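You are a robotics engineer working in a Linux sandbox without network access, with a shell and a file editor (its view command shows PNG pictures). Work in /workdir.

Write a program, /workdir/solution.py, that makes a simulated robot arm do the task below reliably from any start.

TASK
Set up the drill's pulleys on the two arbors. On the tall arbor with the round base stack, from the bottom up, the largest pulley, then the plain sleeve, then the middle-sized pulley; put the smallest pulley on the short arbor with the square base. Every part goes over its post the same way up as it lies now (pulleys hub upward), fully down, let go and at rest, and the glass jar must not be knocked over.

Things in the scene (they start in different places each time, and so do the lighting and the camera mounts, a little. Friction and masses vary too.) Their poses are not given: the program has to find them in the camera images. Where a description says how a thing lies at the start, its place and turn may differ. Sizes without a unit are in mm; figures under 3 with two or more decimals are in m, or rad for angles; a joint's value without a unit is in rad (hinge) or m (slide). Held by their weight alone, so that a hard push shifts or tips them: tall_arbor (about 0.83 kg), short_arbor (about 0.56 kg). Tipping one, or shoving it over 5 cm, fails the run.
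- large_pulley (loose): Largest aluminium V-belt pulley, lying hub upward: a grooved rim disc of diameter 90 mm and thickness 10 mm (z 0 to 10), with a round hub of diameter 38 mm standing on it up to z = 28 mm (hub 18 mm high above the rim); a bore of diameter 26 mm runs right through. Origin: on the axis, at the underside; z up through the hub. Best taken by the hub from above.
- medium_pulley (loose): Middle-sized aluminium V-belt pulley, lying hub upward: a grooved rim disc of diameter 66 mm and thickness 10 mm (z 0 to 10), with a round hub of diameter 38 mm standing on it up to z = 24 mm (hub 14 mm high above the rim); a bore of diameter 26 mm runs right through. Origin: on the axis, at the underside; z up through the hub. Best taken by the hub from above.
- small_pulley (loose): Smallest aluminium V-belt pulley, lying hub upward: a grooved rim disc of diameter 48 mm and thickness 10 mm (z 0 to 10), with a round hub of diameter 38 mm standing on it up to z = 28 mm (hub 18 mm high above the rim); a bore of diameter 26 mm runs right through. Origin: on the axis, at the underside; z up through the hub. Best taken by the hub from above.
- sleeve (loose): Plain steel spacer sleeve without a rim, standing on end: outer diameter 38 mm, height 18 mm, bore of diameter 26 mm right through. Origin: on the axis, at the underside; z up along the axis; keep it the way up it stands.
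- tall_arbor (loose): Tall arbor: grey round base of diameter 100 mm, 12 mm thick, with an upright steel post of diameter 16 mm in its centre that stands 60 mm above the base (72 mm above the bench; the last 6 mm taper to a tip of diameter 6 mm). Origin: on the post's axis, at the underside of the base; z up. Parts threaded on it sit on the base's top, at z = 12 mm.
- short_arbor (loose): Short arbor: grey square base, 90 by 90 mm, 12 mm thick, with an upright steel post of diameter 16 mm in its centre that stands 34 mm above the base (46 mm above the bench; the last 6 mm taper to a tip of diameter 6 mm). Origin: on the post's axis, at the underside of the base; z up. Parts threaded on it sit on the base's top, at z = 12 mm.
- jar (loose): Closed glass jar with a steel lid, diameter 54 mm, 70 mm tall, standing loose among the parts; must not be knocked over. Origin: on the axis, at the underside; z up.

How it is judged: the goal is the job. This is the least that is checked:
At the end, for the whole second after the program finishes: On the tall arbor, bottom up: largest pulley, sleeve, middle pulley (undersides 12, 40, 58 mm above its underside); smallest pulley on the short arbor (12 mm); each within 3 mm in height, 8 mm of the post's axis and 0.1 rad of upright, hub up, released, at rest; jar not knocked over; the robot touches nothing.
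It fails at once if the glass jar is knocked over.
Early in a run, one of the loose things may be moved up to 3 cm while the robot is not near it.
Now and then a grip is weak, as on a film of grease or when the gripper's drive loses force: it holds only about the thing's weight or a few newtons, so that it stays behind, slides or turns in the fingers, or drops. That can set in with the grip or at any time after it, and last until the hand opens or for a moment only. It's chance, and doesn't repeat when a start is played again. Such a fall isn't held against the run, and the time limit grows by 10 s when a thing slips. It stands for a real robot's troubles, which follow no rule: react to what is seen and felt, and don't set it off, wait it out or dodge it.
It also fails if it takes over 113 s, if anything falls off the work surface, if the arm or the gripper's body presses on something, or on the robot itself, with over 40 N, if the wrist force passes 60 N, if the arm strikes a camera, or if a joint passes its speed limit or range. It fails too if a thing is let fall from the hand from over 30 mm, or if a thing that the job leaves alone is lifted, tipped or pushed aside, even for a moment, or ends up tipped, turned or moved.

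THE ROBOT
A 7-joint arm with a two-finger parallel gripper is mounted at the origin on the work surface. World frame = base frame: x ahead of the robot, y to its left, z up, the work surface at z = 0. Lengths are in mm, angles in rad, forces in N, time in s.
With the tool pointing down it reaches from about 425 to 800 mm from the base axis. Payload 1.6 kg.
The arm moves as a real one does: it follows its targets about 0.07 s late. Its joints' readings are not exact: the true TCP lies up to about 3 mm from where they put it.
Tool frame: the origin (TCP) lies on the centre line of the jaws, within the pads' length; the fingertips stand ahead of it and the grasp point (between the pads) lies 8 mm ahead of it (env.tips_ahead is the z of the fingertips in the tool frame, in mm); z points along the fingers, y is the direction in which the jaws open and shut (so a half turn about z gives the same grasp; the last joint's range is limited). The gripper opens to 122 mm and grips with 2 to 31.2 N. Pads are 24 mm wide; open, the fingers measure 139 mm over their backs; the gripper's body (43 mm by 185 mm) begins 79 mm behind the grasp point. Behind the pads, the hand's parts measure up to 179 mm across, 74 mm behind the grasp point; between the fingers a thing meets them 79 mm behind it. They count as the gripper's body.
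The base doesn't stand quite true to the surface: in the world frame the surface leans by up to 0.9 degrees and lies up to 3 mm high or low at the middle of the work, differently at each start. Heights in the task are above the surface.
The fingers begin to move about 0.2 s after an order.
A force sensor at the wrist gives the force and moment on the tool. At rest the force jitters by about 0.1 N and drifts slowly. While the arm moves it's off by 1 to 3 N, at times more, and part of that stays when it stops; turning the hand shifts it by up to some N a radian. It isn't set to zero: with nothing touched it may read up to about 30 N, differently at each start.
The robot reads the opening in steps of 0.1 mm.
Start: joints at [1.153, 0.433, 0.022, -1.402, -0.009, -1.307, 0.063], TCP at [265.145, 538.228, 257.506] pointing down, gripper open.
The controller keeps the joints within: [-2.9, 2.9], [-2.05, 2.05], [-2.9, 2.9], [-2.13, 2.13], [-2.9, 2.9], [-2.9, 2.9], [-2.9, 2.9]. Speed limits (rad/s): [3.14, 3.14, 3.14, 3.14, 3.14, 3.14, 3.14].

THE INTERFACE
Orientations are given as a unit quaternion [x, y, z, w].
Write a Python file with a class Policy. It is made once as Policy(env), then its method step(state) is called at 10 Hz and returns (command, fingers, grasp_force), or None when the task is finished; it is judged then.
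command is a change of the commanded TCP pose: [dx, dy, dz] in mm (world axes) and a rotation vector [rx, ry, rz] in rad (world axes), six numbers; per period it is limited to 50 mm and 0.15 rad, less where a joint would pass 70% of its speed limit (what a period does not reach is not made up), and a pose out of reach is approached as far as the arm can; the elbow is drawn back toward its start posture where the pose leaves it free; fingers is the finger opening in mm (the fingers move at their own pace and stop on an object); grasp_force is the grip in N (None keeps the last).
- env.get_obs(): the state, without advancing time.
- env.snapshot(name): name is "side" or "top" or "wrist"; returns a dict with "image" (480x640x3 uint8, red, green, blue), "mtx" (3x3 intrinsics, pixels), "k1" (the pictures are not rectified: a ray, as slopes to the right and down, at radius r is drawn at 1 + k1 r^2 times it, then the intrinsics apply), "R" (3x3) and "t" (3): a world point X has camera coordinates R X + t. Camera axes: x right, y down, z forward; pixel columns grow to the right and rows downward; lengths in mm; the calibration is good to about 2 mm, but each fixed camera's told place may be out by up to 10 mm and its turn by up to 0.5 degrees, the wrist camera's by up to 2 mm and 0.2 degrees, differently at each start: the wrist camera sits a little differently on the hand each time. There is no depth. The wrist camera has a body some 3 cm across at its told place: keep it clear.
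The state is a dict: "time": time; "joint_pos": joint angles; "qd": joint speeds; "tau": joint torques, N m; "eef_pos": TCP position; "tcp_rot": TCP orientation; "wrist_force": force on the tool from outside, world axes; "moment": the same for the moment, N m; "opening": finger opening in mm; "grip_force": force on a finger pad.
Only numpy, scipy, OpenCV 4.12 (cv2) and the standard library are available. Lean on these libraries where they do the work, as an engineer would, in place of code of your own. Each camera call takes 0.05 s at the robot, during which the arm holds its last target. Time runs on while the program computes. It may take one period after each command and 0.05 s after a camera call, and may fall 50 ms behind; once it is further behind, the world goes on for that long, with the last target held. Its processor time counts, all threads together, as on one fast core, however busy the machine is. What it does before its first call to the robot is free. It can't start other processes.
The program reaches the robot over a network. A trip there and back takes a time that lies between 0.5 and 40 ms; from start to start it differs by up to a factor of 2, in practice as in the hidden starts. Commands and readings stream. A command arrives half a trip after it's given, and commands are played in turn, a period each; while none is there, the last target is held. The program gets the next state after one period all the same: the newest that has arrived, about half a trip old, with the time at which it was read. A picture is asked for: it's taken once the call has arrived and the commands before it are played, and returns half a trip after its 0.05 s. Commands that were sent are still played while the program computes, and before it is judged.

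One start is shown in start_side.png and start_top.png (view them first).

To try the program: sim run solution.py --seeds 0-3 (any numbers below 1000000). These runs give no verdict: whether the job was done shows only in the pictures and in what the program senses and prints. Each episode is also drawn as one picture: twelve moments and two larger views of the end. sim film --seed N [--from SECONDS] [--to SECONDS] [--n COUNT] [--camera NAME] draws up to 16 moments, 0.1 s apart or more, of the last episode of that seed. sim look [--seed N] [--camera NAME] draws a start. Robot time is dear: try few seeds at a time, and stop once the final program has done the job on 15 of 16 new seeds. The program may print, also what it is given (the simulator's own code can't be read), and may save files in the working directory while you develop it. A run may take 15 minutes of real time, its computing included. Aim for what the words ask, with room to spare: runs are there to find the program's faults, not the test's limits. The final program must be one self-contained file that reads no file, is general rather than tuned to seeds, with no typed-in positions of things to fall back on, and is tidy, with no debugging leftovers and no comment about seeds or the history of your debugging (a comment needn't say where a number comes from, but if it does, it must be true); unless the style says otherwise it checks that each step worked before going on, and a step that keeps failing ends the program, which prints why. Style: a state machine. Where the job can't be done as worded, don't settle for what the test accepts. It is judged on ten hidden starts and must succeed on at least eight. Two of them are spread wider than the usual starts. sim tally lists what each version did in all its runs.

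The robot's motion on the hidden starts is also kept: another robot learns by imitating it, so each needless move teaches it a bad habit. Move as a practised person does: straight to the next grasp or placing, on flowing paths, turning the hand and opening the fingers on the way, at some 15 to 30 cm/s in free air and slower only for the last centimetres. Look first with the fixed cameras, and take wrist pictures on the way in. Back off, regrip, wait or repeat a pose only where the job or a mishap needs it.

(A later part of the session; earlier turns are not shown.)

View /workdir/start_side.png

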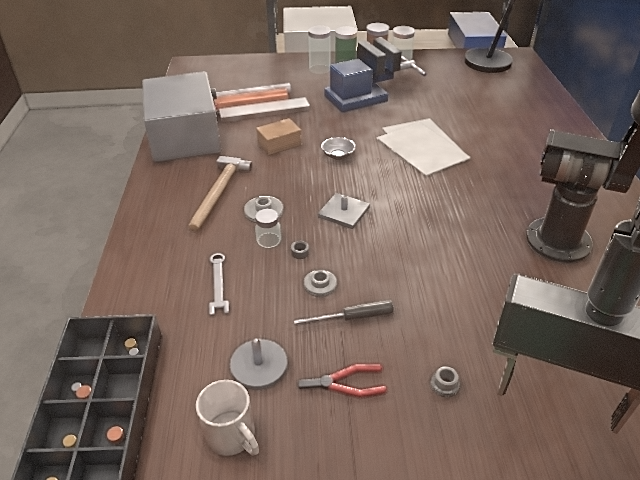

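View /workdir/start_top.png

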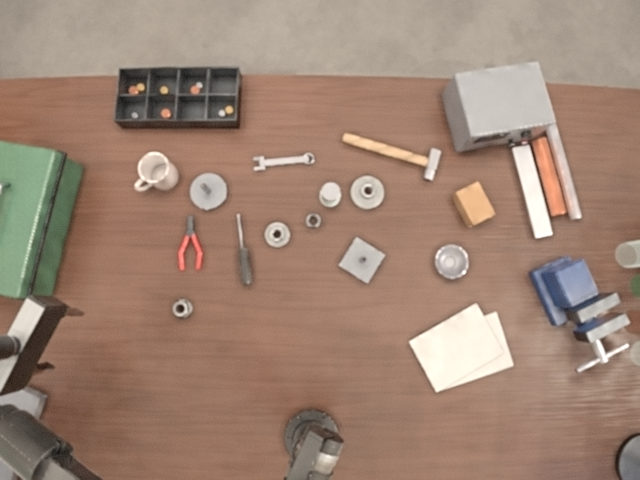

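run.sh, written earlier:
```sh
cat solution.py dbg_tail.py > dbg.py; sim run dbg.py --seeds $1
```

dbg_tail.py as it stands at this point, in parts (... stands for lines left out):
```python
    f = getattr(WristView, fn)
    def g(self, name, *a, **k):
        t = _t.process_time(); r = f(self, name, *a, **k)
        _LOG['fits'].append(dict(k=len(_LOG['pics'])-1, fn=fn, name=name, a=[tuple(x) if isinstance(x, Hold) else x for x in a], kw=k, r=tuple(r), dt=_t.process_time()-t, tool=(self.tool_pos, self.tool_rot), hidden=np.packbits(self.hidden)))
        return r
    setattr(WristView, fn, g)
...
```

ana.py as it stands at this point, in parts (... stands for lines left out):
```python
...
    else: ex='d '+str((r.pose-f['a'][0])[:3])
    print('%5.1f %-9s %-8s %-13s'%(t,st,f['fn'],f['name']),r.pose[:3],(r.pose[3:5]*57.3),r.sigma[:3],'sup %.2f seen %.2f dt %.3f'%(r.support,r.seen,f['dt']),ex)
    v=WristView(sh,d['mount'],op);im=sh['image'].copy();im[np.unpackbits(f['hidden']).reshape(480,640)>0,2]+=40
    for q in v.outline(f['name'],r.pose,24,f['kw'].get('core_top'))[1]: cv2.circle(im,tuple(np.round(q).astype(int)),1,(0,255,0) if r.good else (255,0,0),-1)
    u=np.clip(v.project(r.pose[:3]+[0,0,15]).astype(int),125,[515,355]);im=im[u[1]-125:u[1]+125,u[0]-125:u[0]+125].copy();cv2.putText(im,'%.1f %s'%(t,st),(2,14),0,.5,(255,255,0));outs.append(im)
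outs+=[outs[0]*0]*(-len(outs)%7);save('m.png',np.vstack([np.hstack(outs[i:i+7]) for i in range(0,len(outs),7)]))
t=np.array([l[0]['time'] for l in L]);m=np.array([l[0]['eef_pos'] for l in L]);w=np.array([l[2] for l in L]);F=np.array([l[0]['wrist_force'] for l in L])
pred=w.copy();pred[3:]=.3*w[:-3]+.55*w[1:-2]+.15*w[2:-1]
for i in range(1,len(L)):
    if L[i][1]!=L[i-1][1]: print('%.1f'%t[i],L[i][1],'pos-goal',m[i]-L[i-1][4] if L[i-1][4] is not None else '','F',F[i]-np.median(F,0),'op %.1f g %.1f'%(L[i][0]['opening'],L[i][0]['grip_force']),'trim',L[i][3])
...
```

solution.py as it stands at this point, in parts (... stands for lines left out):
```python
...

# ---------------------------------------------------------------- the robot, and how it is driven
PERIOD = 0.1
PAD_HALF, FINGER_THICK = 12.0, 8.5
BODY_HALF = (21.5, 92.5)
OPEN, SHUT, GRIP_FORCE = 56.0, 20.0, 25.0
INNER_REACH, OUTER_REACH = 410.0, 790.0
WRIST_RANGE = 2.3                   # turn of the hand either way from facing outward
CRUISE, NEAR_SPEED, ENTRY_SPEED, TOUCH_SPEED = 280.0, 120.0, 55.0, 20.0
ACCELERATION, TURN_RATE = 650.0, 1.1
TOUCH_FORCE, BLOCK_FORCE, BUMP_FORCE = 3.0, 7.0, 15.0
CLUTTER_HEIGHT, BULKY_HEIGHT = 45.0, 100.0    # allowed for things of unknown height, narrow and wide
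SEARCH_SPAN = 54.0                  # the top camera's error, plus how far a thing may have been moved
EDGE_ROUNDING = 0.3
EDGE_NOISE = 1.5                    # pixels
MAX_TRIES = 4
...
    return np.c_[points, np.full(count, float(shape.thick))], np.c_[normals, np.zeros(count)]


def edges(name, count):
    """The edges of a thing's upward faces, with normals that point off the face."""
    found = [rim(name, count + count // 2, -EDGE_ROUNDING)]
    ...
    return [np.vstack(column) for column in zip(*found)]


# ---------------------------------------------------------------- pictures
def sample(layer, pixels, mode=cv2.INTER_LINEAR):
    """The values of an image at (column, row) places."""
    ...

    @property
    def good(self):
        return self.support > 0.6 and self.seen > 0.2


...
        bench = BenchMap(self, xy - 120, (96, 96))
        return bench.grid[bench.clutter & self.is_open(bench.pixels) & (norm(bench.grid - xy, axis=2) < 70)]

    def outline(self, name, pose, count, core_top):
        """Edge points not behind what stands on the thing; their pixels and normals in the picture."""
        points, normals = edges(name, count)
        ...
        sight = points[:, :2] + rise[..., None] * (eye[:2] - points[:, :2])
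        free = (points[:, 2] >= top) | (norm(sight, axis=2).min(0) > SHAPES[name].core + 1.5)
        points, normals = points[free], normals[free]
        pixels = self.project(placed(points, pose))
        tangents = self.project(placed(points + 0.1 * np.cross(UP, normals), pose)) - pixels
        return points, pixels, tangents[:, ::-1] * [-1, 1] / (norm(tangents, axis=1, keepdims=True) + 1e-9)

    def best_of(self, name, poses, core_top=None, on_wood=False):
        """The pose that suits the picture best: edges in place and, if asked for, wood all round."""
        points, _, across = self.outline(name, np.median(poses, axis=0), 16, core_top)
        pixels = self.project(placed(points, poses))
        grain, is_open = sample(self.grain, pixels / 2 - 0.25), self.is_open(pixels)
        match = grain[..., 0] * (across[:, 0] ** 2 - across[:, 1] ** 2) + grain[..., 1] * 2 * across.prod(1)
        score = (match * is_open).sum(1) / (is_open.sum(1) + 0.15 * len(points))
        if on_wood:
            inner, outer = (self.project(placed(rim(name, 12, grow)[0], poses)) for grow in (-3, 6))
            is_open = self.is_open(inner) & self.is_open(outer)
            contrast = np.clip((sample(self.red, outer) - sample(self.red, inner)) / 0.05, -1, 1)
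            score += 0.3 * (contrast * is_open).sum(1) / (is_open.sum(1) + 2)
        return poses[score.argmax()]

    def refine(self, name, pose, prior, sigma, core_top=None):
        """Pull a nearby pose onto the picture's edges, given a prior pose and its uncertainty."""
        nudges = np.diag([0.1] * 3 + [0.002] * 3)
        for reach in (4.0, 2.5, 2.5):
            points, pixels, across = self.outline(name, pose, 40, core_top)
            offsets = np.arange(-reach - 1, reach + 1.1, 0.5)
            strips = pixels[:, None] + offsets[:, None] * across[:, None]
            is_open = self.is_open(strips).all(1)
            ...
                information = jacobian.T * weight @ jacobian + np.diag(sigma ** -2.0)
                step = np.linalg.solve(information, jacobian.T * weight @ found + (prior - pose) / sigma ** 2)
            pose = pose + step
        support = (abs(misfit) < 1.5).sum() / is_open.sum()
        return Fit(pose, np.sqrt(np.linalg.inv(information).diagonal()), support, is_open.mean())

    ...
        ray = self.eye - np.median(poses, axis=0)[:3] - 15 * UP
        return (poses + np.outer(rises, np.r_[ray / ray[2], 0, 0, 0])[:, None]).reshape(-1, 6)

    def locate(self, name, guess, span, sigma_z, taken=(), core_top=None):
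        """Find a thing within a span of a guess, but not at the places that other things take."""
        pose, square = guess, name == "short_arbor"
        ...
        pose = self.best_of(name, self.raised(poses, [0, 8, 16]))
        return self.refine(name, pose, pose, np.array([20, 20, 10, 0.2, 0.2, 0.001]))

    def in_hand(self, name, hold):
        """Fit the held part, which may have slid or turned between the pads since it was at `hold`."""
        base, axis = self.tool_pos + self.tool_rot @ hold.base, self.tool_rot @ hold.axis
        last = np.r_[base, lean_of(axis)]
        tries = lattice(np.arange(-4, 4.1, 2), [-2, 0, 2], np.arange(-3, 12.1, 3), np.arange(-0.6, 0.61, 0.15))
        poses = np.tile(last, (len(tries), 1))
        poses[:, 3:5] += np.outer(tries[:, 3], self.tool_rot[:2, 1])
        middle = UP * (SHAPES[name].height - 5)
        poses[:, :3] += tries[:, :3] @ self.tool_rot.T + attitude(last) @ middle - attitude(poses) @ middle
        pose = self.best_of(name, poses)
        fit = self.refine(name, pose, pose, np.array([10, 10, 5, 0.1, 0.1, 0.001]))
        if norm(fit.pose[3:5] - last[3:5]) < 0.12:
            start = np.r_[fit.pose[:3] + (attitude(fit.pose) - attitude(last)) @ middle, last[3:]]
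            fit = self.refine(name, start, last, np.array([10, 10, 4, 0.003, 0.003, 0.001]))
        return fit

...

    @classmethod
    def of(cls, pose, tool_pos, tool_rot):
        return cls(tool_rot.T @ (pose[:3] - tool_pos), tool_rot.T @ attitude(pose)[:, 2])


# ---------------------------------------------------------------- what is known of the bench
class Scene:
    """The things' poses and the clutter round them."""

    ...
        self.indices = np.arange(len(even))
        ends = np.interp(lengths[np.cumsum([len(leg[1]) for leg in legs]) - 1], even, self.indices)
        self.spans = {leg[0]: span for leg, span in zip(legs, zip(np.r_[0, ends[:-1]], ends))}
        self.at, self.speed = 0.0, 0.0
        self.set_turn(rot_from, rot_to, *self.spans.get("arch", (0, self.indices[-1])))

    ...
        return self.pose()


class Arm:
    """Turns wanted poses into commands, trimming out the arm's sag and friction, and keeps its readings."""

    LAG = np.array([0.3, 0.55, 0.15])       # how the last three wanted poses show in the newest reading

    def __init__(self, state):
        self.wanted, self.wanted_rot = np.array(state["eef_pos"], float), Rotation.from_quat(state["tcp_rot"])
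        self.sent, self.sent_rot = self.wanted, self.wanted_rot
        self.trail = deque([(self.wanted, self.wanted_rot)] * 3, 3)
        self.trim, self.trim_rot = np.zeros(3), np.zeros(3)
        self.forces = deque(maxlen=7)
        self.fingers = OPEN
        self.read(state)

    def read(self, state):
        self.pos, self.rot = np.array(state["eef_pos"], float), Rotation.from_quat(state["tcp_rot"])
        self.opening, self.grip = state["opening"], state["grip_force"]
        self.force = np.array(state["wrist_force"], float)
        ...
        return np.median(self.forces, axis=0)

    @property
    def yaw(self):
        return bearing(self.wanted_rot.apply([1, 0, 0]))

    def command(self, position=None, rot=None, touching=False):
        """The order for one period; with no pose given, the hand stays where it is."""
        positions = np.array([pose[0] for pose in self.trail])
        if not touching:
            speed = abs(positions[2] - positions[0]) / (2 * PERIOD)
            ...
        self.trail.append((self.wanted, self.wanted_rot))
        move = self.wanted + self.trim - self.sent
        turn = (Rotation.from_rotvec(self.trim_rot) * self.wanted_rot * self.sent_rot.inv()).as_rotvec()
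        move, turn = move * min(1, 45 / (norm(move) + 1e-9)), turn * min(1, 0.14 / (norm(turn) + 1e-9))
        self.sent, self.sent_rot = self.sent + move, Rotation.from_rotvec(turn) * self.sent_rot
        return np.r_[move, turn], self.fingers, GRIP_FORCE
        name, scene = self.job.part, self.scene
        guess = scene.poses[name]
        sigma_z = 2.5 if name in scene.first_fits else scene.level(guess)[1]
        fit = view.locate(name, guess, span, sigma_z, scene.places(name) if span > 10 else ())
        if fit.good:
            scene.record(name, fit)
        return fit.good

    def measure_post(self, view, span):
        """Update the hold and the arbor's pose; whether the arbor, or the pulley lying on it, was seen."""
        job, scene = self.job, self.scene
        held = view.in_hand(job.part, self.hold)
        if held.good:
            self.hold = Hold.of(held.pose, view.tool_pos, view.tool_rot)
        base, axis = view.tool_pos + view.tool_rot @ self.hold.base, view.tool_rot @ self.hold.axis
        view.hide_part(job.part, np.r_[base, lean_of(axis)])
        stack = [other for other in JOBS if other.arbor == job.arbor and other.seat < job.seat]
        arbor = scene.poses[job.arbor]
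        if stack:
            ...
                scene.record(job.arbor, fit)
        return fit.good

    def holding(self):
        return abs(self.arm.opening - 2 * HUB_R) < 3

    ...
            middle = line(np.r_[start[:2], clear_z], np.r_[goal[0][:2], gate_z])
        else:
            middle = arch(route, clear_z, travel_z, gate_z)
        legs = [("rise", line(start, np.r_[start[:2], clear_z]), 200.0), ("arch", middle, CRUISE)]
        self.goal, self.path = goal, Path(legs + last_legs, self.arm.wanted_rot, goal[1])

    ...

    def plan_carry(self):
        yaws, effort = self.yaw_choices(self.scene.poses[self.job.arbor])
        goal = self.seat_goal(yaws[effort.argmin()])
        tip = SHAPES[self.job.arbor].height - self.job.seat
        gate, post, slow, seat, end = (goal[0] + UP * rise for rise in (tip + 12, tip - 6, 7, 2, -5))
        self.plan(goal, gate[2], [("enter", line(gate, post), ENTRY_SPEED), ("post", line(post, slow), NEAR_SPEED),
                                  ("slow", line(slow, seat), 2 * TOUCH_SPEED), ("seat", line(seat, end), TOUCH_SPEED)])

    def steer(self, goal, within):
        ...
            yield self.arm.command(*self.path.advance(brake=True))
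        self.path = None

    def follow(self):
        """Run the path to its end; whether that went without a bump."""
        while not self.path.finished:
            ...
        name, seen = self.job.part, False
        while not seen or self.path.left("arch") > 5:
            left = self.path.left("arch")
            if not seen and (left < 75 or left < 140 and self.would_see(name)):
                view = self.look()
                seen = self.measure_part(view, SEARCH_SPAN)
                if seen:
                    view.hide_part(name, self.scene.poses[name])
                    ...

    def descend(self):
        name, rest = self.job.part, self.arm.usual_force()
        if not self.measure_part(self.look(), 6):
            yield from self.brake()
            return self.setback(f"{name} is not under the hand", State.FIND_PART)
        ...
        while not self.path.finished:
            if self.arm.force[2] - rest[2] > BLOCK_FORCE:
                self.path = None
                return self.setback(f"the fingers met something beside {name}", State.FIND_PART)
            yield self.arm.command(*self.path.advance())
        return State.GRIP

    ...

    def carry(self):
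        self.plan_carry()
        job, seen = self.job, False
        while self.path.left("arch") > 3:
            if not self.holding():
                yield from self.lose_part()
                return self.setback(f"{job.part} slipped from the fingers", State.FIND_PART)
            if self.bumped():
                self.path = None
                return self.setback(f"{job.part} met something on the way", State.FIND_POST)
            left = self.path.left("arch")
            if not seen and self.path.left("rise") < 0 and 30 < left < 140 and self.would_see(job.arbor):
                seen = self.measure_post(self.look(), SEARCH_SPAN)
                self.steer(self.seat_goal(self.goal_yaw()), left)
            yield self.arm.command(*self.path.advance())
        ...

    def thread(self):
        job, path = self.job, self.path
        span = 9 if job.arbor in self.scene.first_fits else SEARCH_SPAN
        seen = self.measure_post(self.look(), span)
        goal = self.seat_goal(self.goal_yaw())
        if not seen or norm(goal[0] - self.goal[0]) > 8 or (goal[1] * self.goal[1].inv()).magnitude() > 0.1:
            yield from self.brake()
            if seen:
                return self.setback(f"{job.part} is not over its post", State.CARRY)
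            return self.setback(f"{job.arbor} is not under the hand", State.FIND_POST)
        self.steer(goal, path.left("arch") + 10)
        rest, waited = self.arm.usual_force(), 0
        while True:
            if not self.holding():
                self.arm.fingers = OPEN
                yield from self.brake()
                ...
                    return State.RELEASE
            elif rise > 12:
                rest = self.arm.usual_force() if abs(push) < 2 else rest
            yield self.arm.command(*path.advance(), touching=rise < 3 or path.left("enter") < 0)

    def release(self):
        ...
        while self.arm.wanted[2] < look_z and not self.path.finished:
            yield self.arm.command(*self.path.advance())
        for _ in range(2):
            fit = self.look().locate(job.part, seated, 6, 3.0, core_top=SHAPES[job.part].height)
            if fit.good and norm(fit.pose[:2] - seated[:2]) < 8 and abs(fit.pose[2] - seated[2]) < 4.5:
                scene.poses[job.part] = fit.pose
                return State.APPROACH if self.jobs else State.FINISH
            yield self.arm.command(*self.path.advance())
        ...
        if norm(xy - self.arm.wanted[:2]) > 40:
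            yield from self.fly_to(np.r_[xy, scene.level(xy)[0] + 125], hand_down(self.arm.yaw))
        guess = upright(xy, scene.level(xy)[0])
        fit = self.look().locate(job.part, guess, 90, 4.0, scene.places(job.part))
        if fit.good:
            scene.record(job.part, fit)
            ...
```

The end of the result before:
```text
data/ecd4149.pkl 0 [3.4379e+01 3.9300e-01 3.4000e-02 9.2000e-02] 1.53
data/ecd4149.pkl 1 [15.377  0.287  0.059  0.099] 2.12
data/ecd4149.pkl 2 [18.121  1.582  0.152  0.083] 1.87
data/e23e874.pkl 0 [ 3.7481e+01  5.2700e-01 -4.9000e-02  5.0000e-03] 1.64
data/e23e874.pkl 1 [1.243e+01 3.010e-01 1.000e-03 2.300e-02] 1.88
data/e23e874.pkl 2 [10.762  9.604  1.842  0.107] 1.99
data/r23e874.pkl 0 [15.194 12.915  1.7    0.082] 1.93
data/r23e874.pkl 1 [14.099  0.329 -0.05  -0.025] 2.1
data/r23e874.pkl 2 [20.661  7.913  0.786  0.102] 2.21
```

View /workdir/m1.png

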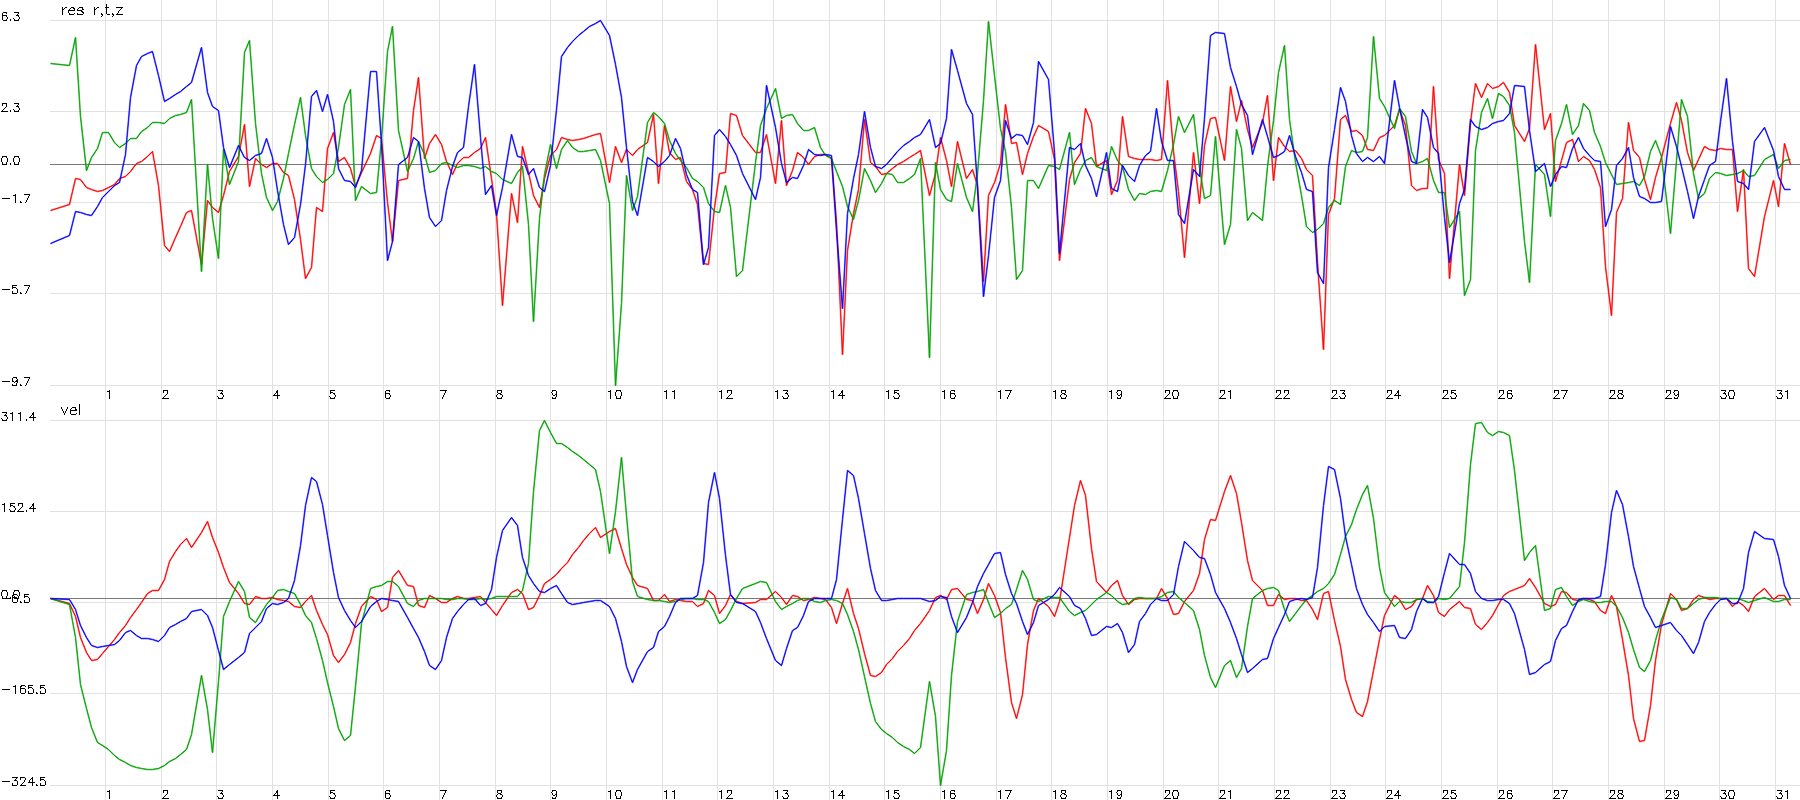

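```bash
cd /workdir; cat > ed.py <<'E'
class Ed:
    def __init__(s): s.t=open('/workdir/solution.py').read()
    def rep(s,a,b):
        assert s.t.count(a)==1,(s.t.count(a),a); s.t=s.t.replace(a,b)
    def span(s,a,b,new):
        assert s.t.count(a)==1,(s.t.count(a),a); i=s.t.index(a); j=s.t.index(b,i+1); s.t=s.t[:i]+new+s.t[j:]
    def save(s): open('/workdir/solution.py','w').write(s.t)
E
python3 - <<'E'
from ed import Ed
e=Ed()
e.span('def edges(name, count)','# ---------------------------------------------------------------- pictures','''class Model:
    """The upward faces' edges of a thing and of what rides on it, and the cylinders that can hide them."""

    def __init__(self, name, riders=(), post=None):
        self.name, self.members = name, [(name, np.zeros(3)), *riders]
        self.cylinders = [] if post is None else [post]         # (centre of the underside, radius, height)
        for member, offset in self.members:
            shape = SHAPES[member]
            self.cylinders.append((offset, shape.core, shape.height))
            if member in PARTS:
                self.cylinders.append((offset, shape.radius, shape.thick))

    def edges(self, count, eye):
        """Edge points in sight of an eye, with normals that point off the face."""
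        found, ring = [], np.c_[circle(count), np.zeros(count)]
        for member, offset in self.members:
            points, normals = rim(member, count + count // 2, -EDGE_ROUNDING)
            found.append((points + offset, normals))
            top = offset + UP * SHAPES[member].height
            if member in PARTS:
                found.append((ring * (BORE_R + EDGE_ROUNDING) + top, -ring))
            if member in PARTS and member != "sleeve":
                found.append((ring * (HUB_R - EDGE_ROUNDING) + top, ring))
        points, normals = (np.vstack(column) for column in zip(*found))
        free = np.ones(len(points), bool)
        for base, radius, height in self.cylinders:
            levels = np.linspace(np.maximum(base[2], points[:, 2]), base[2] + height, 8)
            sight = points[:, :2] + ((levels - points[:, 2]) / (eye[2] - points[:, 2]))[..., None] * (eye - points)[:, :2]
            free &= (points[:, 2] >= base[2] + height) | (norm(sight - base[:2], axis=2).min(0) > radius + 1.5)
        return points[free], normals[free]


''')
e.span('    def outline(self, name, pose','        pixels = self.project(placed(points, pose))','''    def outline(self, model, pose, count):
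        """A model's edge points, with their pixels and their normals in the picture."""
        points, normals = model.edges(count, attitude(pose).T @ (self.eye - pose[:3]))
''')
e.rep('def best_of(self, name, poses, core_top=None, on_wood=False)','def best_of(self, model, poses, on_wood=False)')
e.rep('self.outline(name, np.median(poses, axis=0), 16, core_top)','self.outline(model, np.median(poses, axis=0), 16)')
e.rep('rim(name, 12, grow)','rim(model.name, 12, grow)')
e.rep('def refine(self, name, pose, prior, sigma, core_top=None)','def refine(self, model, pose, prior, sigma)')
e.rep('''        for reach in (4.0, 2.5, 2.5):
            points, pixels, across = self.outline(name, pose, 40, core_top)
''','''        near = 3.0 if self.eye[2] - pose[2] < 210 else 2.5
        for reach in (4.0, near, near):
            points, pixels, across = self.outline(model, pose, 40)
''')
e.rep('(abs(misfit) < 1.5).sum()','(abs(misfit) < 0.6 * near).sum()')
e.span('    def locate(self, name','    def in_hand','''    def locate(self, model, guess, span, sigma_z, taken=()):
        """Find a thing within a span of a guess, but not at the places that other things take."""
        pose, square = guess, model.name == "short_arbor"
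        steps = np.arange(-span, span + 0.1, 3.0)
        poses = guess + lattice(steps, steps, [0], [0], [0], [0])
        poses = poses[norm(poses - guess, axis=1) <= span]
        for xy in taken:
            poses = poses[norm(poses[:, :2] - xy, axis=1) > 22]
        if len(poses):
            pose = self.best_of(model, poses, on_wood=span > CLOSE_SPAN)
        steps = np.arange(-3, 3.1, 1.5)
        poses = pose + lattice(steps, steps, [0], [0], [0], np.arange(-2, 3) * 0.05 if square else [0])
        pose = self.best_of(model, self.raised(poses, np.linspace(-1.5, 1.5, 5) * sigma_z))
        return self.refine(model, pose, guess, np.array([50, 50, sigma_z, 0.003, 0.003, 0.3 if square else 0.001]))

    def locate_leaning(self, model, guess):
        """Fit a part that lies near a pose but may lean on something."""
        steps, leans = np.arange(-9, 9.1, 3), np.arange(-0.45, 0.46, 0.15)
        poses = upright(guess, guess[2]) + lattice(steps, steps, [0], leans, leans, [0])
        middle = UP * SHAPES[model.name].height * 0.7
        poses[:, :3] += middle - attitude(poses) @ middle
        pose = self.best_of(model, self.raised(poses, [0, 8, 16]))
        return self.refine(model, pose, pose, np.array([20, 20, 10, 0.2, 0.2, 0.001]))

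''')
e.rep('''        pose = self.best_of(name, poses)
        fit = self.refine(name, pose''','''        model = Model(name)
        pose = self.best_of(model, poses)
        fit = self.refine(model, pose''')
e.rep('self.refine(name, start','self.refine(model, start')
e.rep('EDGE_ROUNDING = 0.3','CLOSE_SPAN = 9.0                    # for a thing that has been measured before\nEDGE_ROUNDING = 0.3')
e.rep('PAD_HALF, FINGER_THICK =','START_TCP = np.array([265.145, 538.228, 257.506])     # the commanded pose that the first command changes\nPAD_HALF, FINGER_THICK =')
e.span('class Arm:','    def read(self','''class Arm:
    """Turns wanted poses into commands, slowly trimming out any lasting error, and keeps the readings."""

    LAG = np.array([0.15, 0.55, 0.3])       # how the last three wanted positions show in the newest reading

    def __init__(self, state):
        self.forces = deque(maxlen=7)
        self.read(state)
        self.wanted = START_TCP if norm(self.pos - START_TCP) < 20 else self.pos
        self.wanted_rot = hand_down(bearing(self.rot.apply([1, 0, 0])))
        self.sent, self.sent_rot = self.wanted, self.wanted_rot
        self.trail = deque([self.wanted] * 3, 3)
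        self.trim = np.zeros(3)
        self.fingers = OPEN

''')
e.span('        positions = np.array([pose[0] for pose in self.trail])','        move, turn = move *','''        trail = np.array(self.trail)
        if not touching and norm(trail[2, :2] - trail[0, :2]) < 4:
            error = (self.LAG @ trail - self.pos) * [1, 1, abs(trail[2, 2] - trail[0, 2]) < 4]
            self.trim = np.clip(self.trim + 0.15 * np.clip(error - np.clip(error, -2, 2), -3, 3), -12, 12)
        if position is not None:
            self.wanted, self.wanted_rot = position, rot
        self.trail.append(self.wanted)
        move, turn = self.wanted + self.trim - self.sent, (self.wanted_rot * self.sent_rot.inv()).as_rotvec()
''')
e.rep('''    @property
    def yaw(self):''','''    def sway(self):
        """How far the hand is off its path, sideways."""
        return norm((self.LAG @ np.array(self.trail) - self.pos)[:2])

    @property
    def yaw(self):''')
e.rep('''        fit = view.locate(name, guess, span, sigma_z, scene.places(name) if span > 10 else ())''','''        fit = view.locate(Model(name), guess, span, sigma_z, () if name in scene.first_fits else scene.places(name))''')
e.span('        stack = [other for other in JOBS','    def holding','''        stack = [other.part for other in JOBS if other.arbor == job.arbor and other.seat < job.seat]
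        arbor = scene.poses[job.arbor]
        riders = [(name, attitude(arbor).T @ (scene.poses[name] - arbor)[:3]) for name in stack]
        sigma_z = 1.2 if job.arbor in scene.first_fits else scene.level(arbor)[1]
        fit = view.locate(Model(job.arbor, riders), arbor, span, sigma_z, scene.places(job.arbor, job.part, *stack))
        if fit.good:
            scene.record(job.arbor, fit)
            for name in stack:
                scene.poses[name] = scene.poses[name] + np.r_[(fit.pose - arbor)[:3], 0, 0, 0]
        return fit.good

    def fit_on_post(self, view, job):
        """Fit a job's part where it belongs; the fit, and whether it shows the part seated."""
        arbor, shape = self.scene.poses[job.arbor], SHAPES[job.arbor]
        seated = upright(arbor, arbor[2] + job.seat)
        model = Model(job.part, post=(np.zeros(3), shape.core + 1, shape.height - job.seat))
        fit = view.locate(model, seated, 6, 3.0)
        return fit, fit.good and norm(fit.pose[:2] - seated[:2]) < 8 and abs(fit.pose[2] - seated[2]) < 4.5

''')
e.rep('whether the arbor, or the pulley lying on it, was seen.','whether the arbor was seen.')
e.rep('''        legs = [("rise", line(start, np.r_[start[:2], clear_z]), 200.0), ("arch", middle, CRUISE)]''','''        to_go = arc_lengths(middle[::-1])[::-1]
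        legs = [("rise", line(start, np.r_[start[:2], clear_z]), RISE_SPEED),
                ("arch", middle, np.interp(to_go, [90, 200], [LOOK_SPEED, CRUISE]))]''')
e.t=e.t.replace(', 200.0)]',', RISE_SPEED)]')
e.rep('CRUISE, NEAR_SPEED, ENTRY_SPEED, TOUCH_SPEED = 280.0, 120.0, 55.0, 20.0','CRUISE, RISE_SPEED, LOOK_SPEED = 280.0, 200.0, 180.0\nNEAR_SPEED, ENTRY_SPEED, TOUCH_SPEED = 120.0, 55.0, 20.0')
e.rep('(left < 75 or left < 140 and self.would_see(name))','(left < 75 or left < 110 and self.would_see(name))')
e.rep('self.measure_part(self.look(), 6)','self.measure_part(self.look(), CLOSE_SPAN)')
e.rep('''                return self.setback(f"the fingers met something beside {name}", State.FIND_PART)
            yield self.arm.command(*self.path.advance())''','''                return self.setback(f"the fingers met something beside {name}", State.FIND_PART)
            yield self.arm.command(*self.advance_in_line("down", 6.0))''')
e.rep('''    def follow(self):''','''    def advance_in_line(self, leg, sway):
        """Go on, but give a swaying hand a moment to come into line before the end of a leg."""
        wait = 0 < self.path.left(leg) < 14 and self.arm.sway() > sway and self.path.waited < 8
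        self.path.waited += wait
        return self.path.advance(brake=wait)

    def follow(self):''')
e.rep('self.at, self.speed = 0.0, 0.0','self.at, self.speed, self.waited = 0.0, 0.0, 0')
e.rep('''        gate, post, slow, seat, end = (goal[0] + UP * rise for rise in (tip + 12, tip - 6, 7, 2, -5))
        self.plan(goal, gate[2], [("enter", line(gate, post), ENTRY_SPEED), ("post", line(post, slow), NEAR_SPEED),
                                  ("slow", line(slow, seat), 2 * TOUCH_SPEED), ("seat", line(seat, end), TOUCH_SPEED)])''','''        levels = [goal[0] + UP * rise for rise in (tip + 12, tip + 1, tip - 6, 7, 3, -5)]
        speeds = {"aim": 1.5 * ENTRY_SPEED, "enter": ENTRY_SPEED, "post": NEAR_SPEED,
                  "slow": 2 * TOUCH_SPEED, "seat": TOUCH_SPEED}
        self.plan(goal, levels[0][2], [(leg, line(*ends), speeds[leg]) for leg, *ends in zip(speeds, levels, levels[1:])])''')
e.span('        job, seen = self.job, False\n        while self.path.left("arch") > 3','            if not self.holding():\n                yield from self.lose_part()','''        job, seen = self.job, self.job.arbor in self.scene.first_fits
        while self.path.left("arch") > 14:
''')
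e.rep('''            if not seen and self.path.left("rise") < 0 and 30 < left < 140 and self.would_see(job.arbor):''','''            if not seen and self.path.left("rise") < 0 and (left < 60 or left < 110 and self.would_see(job.arbor)):''')
e.span('        span = 9 if job.arbor','        goal = self.seat_goal','''        view = self.look()
        seen = self.measure_post(view, CLOSE_SPAN) or self.measure_post(view, SEARCH_SPAN)
''')
e.rep('norm(goal[0] - self.goal[0]) > 8 or','norm(goal[0] - self.goal[0]) > 10 or')
e.rep('self.steer(goal, path.left("arch") + 10)','self.steer(goal, path.left("aim") - 3)')
e.rep('''yield self.arm.command(*path.advance(), touching=rise < 3 or path.left("enter") < 0)''','''yield self.arm.command(*self.advance_in_line("aim", 5.5), touching=path.left("aim") < 0)''')
e.rep('''        held = view.in_hand(job.part, self.hold)
        if held.good:
            self.hold = Hold.of(held.pose, view.tool_pos, view.tool_rot)
        base, axis = view.tool_pos + view.tool_rot @ self.hold.base, view.tool_rot @ self.hold.axis
        view.hide_part(job.part, np.r_[base, lean_of(axis)])
''','')
e.rep('''    def measure_post(self, view, span):
        """Update the hold and the arbor's pose;''','''    def look_past_load(self):
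        """A wrist picture with the held part measured anew and then left out."""
        view = self.look()
        fit = view.in_hand(self.job.part, self.hold)
        if fit.good:
            self.hold = Hold.of(fit.pose, view.tool_pos, view.tool_rot)
        view.hide_part(self.job.part, self.hold.pose(view.tool_pos, view.tool_rot))
        return view

    def measure_post(self, view, span):
        """Update the pose of the job's arbor and its stack;''')
e.t=e.t.replace('self.measure_post(self.look(),','self.measure_post(self.look_past_load(),').replace('''        view = self.look()
        seen = self.measure_post(view, CLOSE''','''        view = self.look_past_load()
        seen = self.measure_post(view, CLOSE''')
e.rep('''        base, axis = self.tool_pos + self.tool_rot @ hold.base, self.tool_rot @ hold.axis
        last = np.r_[base, lean_of(axis)]
''','''        last = hold.pose(self.tool_pos, self.tool_rot)
''')
e.rep('''tool_rot.T @ attitude(pose)[:, 2])
''','''tool_rot.T @ attitude(pose)[:, 2])

    def pose(self, tool_pos, tool_rot):
        return np.r_[tool_pos + tool_rot @ self.base, lean_of(tool_rot @ self.axis)]
''')
e.span('            fit = self.look().locate(job.part, seated','                scene.poses[job.part] = fit.pose','''            fit, is_seated = self.fit_on_post(self.look(), job)
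            if is_seated:
''')
e.rep('self.look().locate(job.part, guess, 90','self.look().locate(Model(job.part), guess, 90')
e.rep('self.support > 0.6','self.support > 0.5')
e.save()
s=open('dbg_tail.py').read()
s=s.replace("name=name, a=","name=getattr(name,'name',name), model=getattr(name,'__dict__',None), a=");open('dbg_tail.py','w').write(s)
s=open('ana.py').read()
s=s.replace("    for q in v.outline(f['name'],r.pose,24,f['kw'].get('core_top'))[1]","    M=Model(f['name']);M.__dict__.update(f['model'] or {})\n    for q in v.outline(M,r.pose,24)[1]").replace(".3*w[:-3]+.55*w[1:-2]+.15*w[2:-1]",".15*w[:-3]+.55*w[1:-2]+.3*w[2:-1]");open('ana.py','w').write(s)
E
bash run.sh 1-3; python3 ana.py cd4149
```

View /workdir/m.png

View /workdir/m1.png

```text
seed 1: ran (31.48 s, 0.43 s of it while the program computed)
  peaks (forces smoothed over 0.04 s; joint_speed as a share of its limit): {'wrist_N': 7.58, 'joint_speed': 0.41}
  printed:
    all four parts are seated
    log cd4149
seed 2: ran (32.52 s, 0.42 s of it while the program computed)
  peaks (forces smoothed over 0.04 s; joint_speed as a share of its limit): {'wrist_N': 4.6, 'joint_speed': 0.25}
  printed:
    all four parts are seated
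    log 75680f
seed 3: ran (28.74 s, 0.17 s of it while the program computed)
  peaks (forces smoothed over 0.04 s; joint_speed as a share of its limit): {'wrist_N': 8.57, 'joint_speed': 0.26}
  printed:
    all four parts are seated
    log d9c1e9
seed 1 drawn, picture: /workdir/pics/film_11_1.png
seed 2 drawn, picture: /workdir/pics/film_11_2.png
seed 3 drawn, picture: /workdir/pics/film_11_3.png
3 run
  2.7 APPROACH  locate   large_pulley  [463.3  59.6   2.4] [-0.  0.] [0.2 0.6 1. ] sup 1.00 seen 0.49 dt 0.024 d [  8.3 -10.4   2.4]
  3.2 DESCEND   locate   large_pulley  [463.4  58.7   2. ] [-0.   0.1] [0.2 0.3 0.6] sup 0.88 seen 0.91 dt 0.008 d [ 0.1 -0.9 -0.3]
  5.7 CARRY     in_hand  large_pulley  [663.   17.7 101.5] [0. 0.] [0.2 0.3 0.6] sup 0.78 seen 0.74 dt 0.020 [ 0.1 -1.5 35. ] was [ 0.2  0.  34.3]
  5.7 CARRY     locate   tall_arbor    [711.5  -8.8  -0.6] [0. 0.] [0.8 0.8 2.2] sup 1.00 seen 0.52 dt 0.016 d [ 0.6 -0.9 -2.3]
  6.1 THREAD    in_hand  large_pulley  [705.7 -10.3  90.3] [-0. -0.] [0.2 0.3 0.6] sup 0.75 seen 0.74 dt 0.020 [ 0.1 -1.5 35.4] was [ 0.1 -1.5 35. ]
  6.1 THREAD    locate   tall_arbor    [712.1  -9.7  -0.7] [0. 0.] [0.4 0.3 1.1] sup 1.00 seen 0.43 dt 0.008 d [ 0.6 -0.8 -0.1]
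  8.1 CHECK     locate   large_pulley  [714.3 -10.4  11.2] [0. 0.] [0.2 0.3 0.6] sup 0.89 seen 0.81 dt 0.012 d [ 2.2 -0.7 -0.1]
  9.7 APPROACH  locate   sleeve        [433.8 219.1   2.4] [-0.  0.] [0.5 0.3 1.5] sup 0.99 seen 1.00 dt 0.020 d [-2.3 -2.5  0.4]
 10.4 DESCEND   locate   sleeve        [433.2 220.1   2.2] [-0.  0.] [0.2 0.5 1.1] sup 0.97 seen 1.00 dt 0.008 d [-0.7  1.1 -0.2]
 13.4 THREAD    in_hand  sleeve        [703.7  -8.7  92.8] [-0.2 -0.1] [0.3 0.7 1.1] sup 0.77 seen 0.73 dt 0.016 [ 0.3 -1.8 24.2] was [ 0.1  0.  24.4]
 13.4 THREAD    locate   tall_arbor    [712.2  -9.9  -0.9] [ 0. -0.] [0.2 0.2 0.8] sup 0.94 seen 0.76 dt 0.008 d [ 0.1 -0.2 -0.2]
 15.3 CHECK     locate   sleeve        [714.8 -13.3  39.7] [-0. -0.] [0.3 0.8 1.5] sup 0.72 seen 0.95 dt 0.008 d [ 2.6 -3.4  0.6]
 16.6 APPROACH  locate   medium_pulley [ 494.6 -169.2    2. ] [-0. -0.] [0.4 0.9 1.7] sup 0.90 seen 0.55 dt 0.024 d [ 1.3 -2.8  0.9]
 17.0 DESCEND   locate   medium_pulley [ 494.  -169.4    1.5] [-0.  0.] [0.2 0.4 0.8] sup 0.90 seen 0.96 dt 0.008 d [-0.6 -0.3 -0.5]
 20.1 THREAD    in_hand  medium_pulley [711.  -11.5  89. ] [-0.   0.1] [0.3 0.4 0.9] sup 0.63 seen 0.71 dt 0.032 [ 0.2 -1.6 35.2] was [ 0.3  0.  32.9]
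 20.1 THREAD    locate   tall_arbor    [712.4  -9.8  -1.1] [ 0. -0.] [0.2 0.2 0.9] sup 0.98 seen 0.32 dt 0.020 d [ 0.2  0.1 -0.2]
 21.9 CHECK     locate   medium_pulley [714.7  -9.4  57. ] [0. 0.] [0.2 0.4 0.8] sup 0.69 seen 0.89 dt 0.008 d [2.3 0.4 0. ]
 23.2 APPROACH  locate   small_pulley  [549.3 207.4   1.1] [-0. -0.] [0.7 0.2 1.5] sup 0.81 seen 0.60 dt 0.024 d [ 0.7  2.3 -0.5]
 23.7 DESCEND   locate   small_pulley  [548.9 207.9  -0.4] [-0. -0.] [0.5 0.2 1.1] sup 0.89 seen 1.00 dt 0.004 d [-0.4  0.5 -1.5]
 27.0 CARRY     in_hand  small_pulley  [ 398.8 -168.    78.9] [-0.1 -0.4] [0.6 0.2 1.1] sup 0.87 seen 0.68 dt 0.020 [-2.2 -0.6 35.7] was [-0.1  0.  32.3]
 27.0 CARRY     locate   short_arbor   [ 375.5 -220.4    2.7] [-0.  0.] [0.5 0.5 1.2] sup 1.00 seen 0.62 dt 0.024 d [-1.  -1.5  0.5]
 27.3 THREAD    in_hand  small_pulley  [ 376.6 -214.4   72.6] [-0.1 -0.2] [0.7 0.2 1.1] sup 0.85 seen 0.67 dt 0.016 [-2.3 -0.5 36. ] was [-2.2 -0.6 35.7]
 27.3 THREAD    locate   short_arbor   [ 374.9 -220.8    2.5] [0. 0.] [0.3 0.3 0.8] sup 0.97 seen 0.60 dt 0.012 d [-0.5 -0.4 -0.2]
 29.6 CHECK     locate   small_pulley  [ 376.4 -222.    10.9] [-0. -0.] [0.5 0.2 1. ] sup 0.86 seen 1.00 dt 0.008 d [ 1.5 -1.2 -3.6]
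3.2 DESCEND pos-goal [ 2.1 -1.3 43.1] F [0.9 0.  0.1] op 56.0 g 0.0 trim [0.9 0.  0.3]
3.8 GRIP pos-goal [0.3 0.7 2.3] F [0.3 0.2 0.1] op 56.0 g 0.0 trim [ 0.9 -0.4  0.3]
4.2 CARRY pos-goal [ 0.8 -0.6  0.3] F [-0.1  0.1  0.5] op 37.9 g 25.0 trim [ 0.9 -0.4  0.3]
6.1 THREAD pos-goal [-7.3 -0.2 80.3] F [ 1.1 -0.3 -1.5] op 37.9 g 25.0 trim [ 1.3 -0.4  0.3]
7.5 RELEASE pos-goal [ 1.7 -0.6 -1.2] F [-1.2 -0.1  3.1] op 37.9 g 25.0 trim [ 1.3 -0.4  0.3]
7.8 CHECK pos-goal [ 3.   0.1 -3.5] F [ 0.2  0.4 -0.1] op 47.2 g 0.0 trim [ 1.2 -0.4  0.3]
8.1 APPROACH pos-goal [ 272.7 -231.9   26.8] F [ 0.6  0.  -0.9] op 56.0 g 0.0 trim [ 1.5 -0.4  0.3]
10.4 DESCEND pos-goal [ 1.   3.  45.4] F [-0.5  0.7  0.8] op 56.0 g 0.0 trim [ 1.5 -0.4  0.3]
10.9 GRIP pos-goal [0.3 0.9 2.2] F [0.2 0.  0.1] op 56.0 g 0.0 trim [ 1.2 -0.4  0.3]
11.3 CARRY pos-goal [ 1.  -0.6  0.4] F [ 0.5 -0.2  0.2] op 37.9 g 25.0 trim [ 1.2 -0.4  0.3]
13.4 THREAD pos-goal [-9.4  2.7 54.6] F [ 1.5 -0.5 -1.4] op 37.9 g 25.0 trim [ 1.6 -0.2  0.3]
14.7 RELEASE pos-goal [ 2.3 -2.9  0.1] F [-1.1  0.2  6.6] op 37.9 g 25.0 trim [ 1.6 -0.2  0.3]
15.0 CHECK pos-goal [ 2.2 -2.  -2.8] F [ 0.6 -0.3 -0.8] op 47.1 g 0.0 trim [ 1.6 -0.2  0.4]
15.3 APPROACH pos-goal [217.4 154.9  37.4] F [-0.4  0.4 -1. ] op 56.0 g 0.0 trim [ 1.7 -0.2  0.4]
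17.0 DESCEND pos-goal [ 4.  -2.3 52.6] F [ 0.2 -1.5  1.2] op 56.0 g 0.0 trim [ 1.6 -0.2  0.4]
17.7 GRIP pos-goal [ 0.4 -0.6  0.5] F [ 0.4  0.5 -0.1] op 56.0 g 0.0 trim [ 0.8 -0.2  0.4]
18.1 CARRY pos-goal [ 0.7 -0.7  0.4] F [ 0.4 -0.1  0.4] op 37.9 g 25.0 trim [ 0.8 -0.2  0.4]
20.1 THREAD pos-goal [-0.2 -5.1 35.1] F [-0.2  0.4 -2. ] op 37.9 g 25.0 trim [ 1.2 -0.2  0.4]
21.3 RELEASE pos-goal [ 1.6  0.2 -2.5] F [-0.5 -0.   2.8] op 37.9 g 25.0 trim [ 1.1 -0.2  0.4]
21.6 CHECK pos-goal [ 1.3 -0.5 -3.5] F [ 0.1 -0.2  0. ] op 47.2 g 0.0 trim [ 1.1 -0.2  0.4]
21.9 APPROACH pos-goal [ 161.6 -217.4   59.2] F [-0.2 -0.7  0.3] op 56.0 g 0.0 trim [ 1.3 -0.2  0.4]
23.7 DESCEND pos-goal [ 3.1  5.2 55.6] F [-1.7  2.1  0.4] op 56.0 g 0.0 trim [ 1.3 -0.2  0.4]
24.5 GRIP pos-goal [-0.2 -0.5  0.6] F [-0.3 -0.2  0.1] op 56.0 g 0.0 trim [ 0.5 -0.5  0.4]
24.9 CARRY pos-goal [ 0.  -0.9 -1.6] F [-0.7 -0.1  2.3] op 38.1 g 25.0 trim [ 0.5 -0.5  0.4]
27.3 THREAD pos-goal [ 2.9  9.3 58.9] F [-0.5 -0.7 -0.6] op 38.1 g 25.0 trim [ 0.8 -0.5  0.5]
29.0 RELEASE pos-goal [ 0.8 -1.1 -4.1] F [-0.6  0.4  1.4] op 38.1 g 25.0 trim [ 0.8 -0.5  0.5]
29.3 CHECK pos-goal [ 0.7 -1.2 -4.3] F [-0.5 -0.   0.2] op 47.4 g 0.0 trim [ 0.8 -0.5  0.5]
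29.6 FINISH pos-goal [-3.3  3.1  8.7] F [ 0.2  0.1 -0.4] op 56.0 g 0.0 trim [ 1.  -0.7  0.5]
30.2 STOPPED pos-goal [ 0.1  0.1 61.1] F [-0.4 -0.   0.3] op 56.0 g 0.0 trim [ 1.  -0.7  0.5]
cpu max [0.046, 0.051, 0.055, 0.075, 0.908]
```

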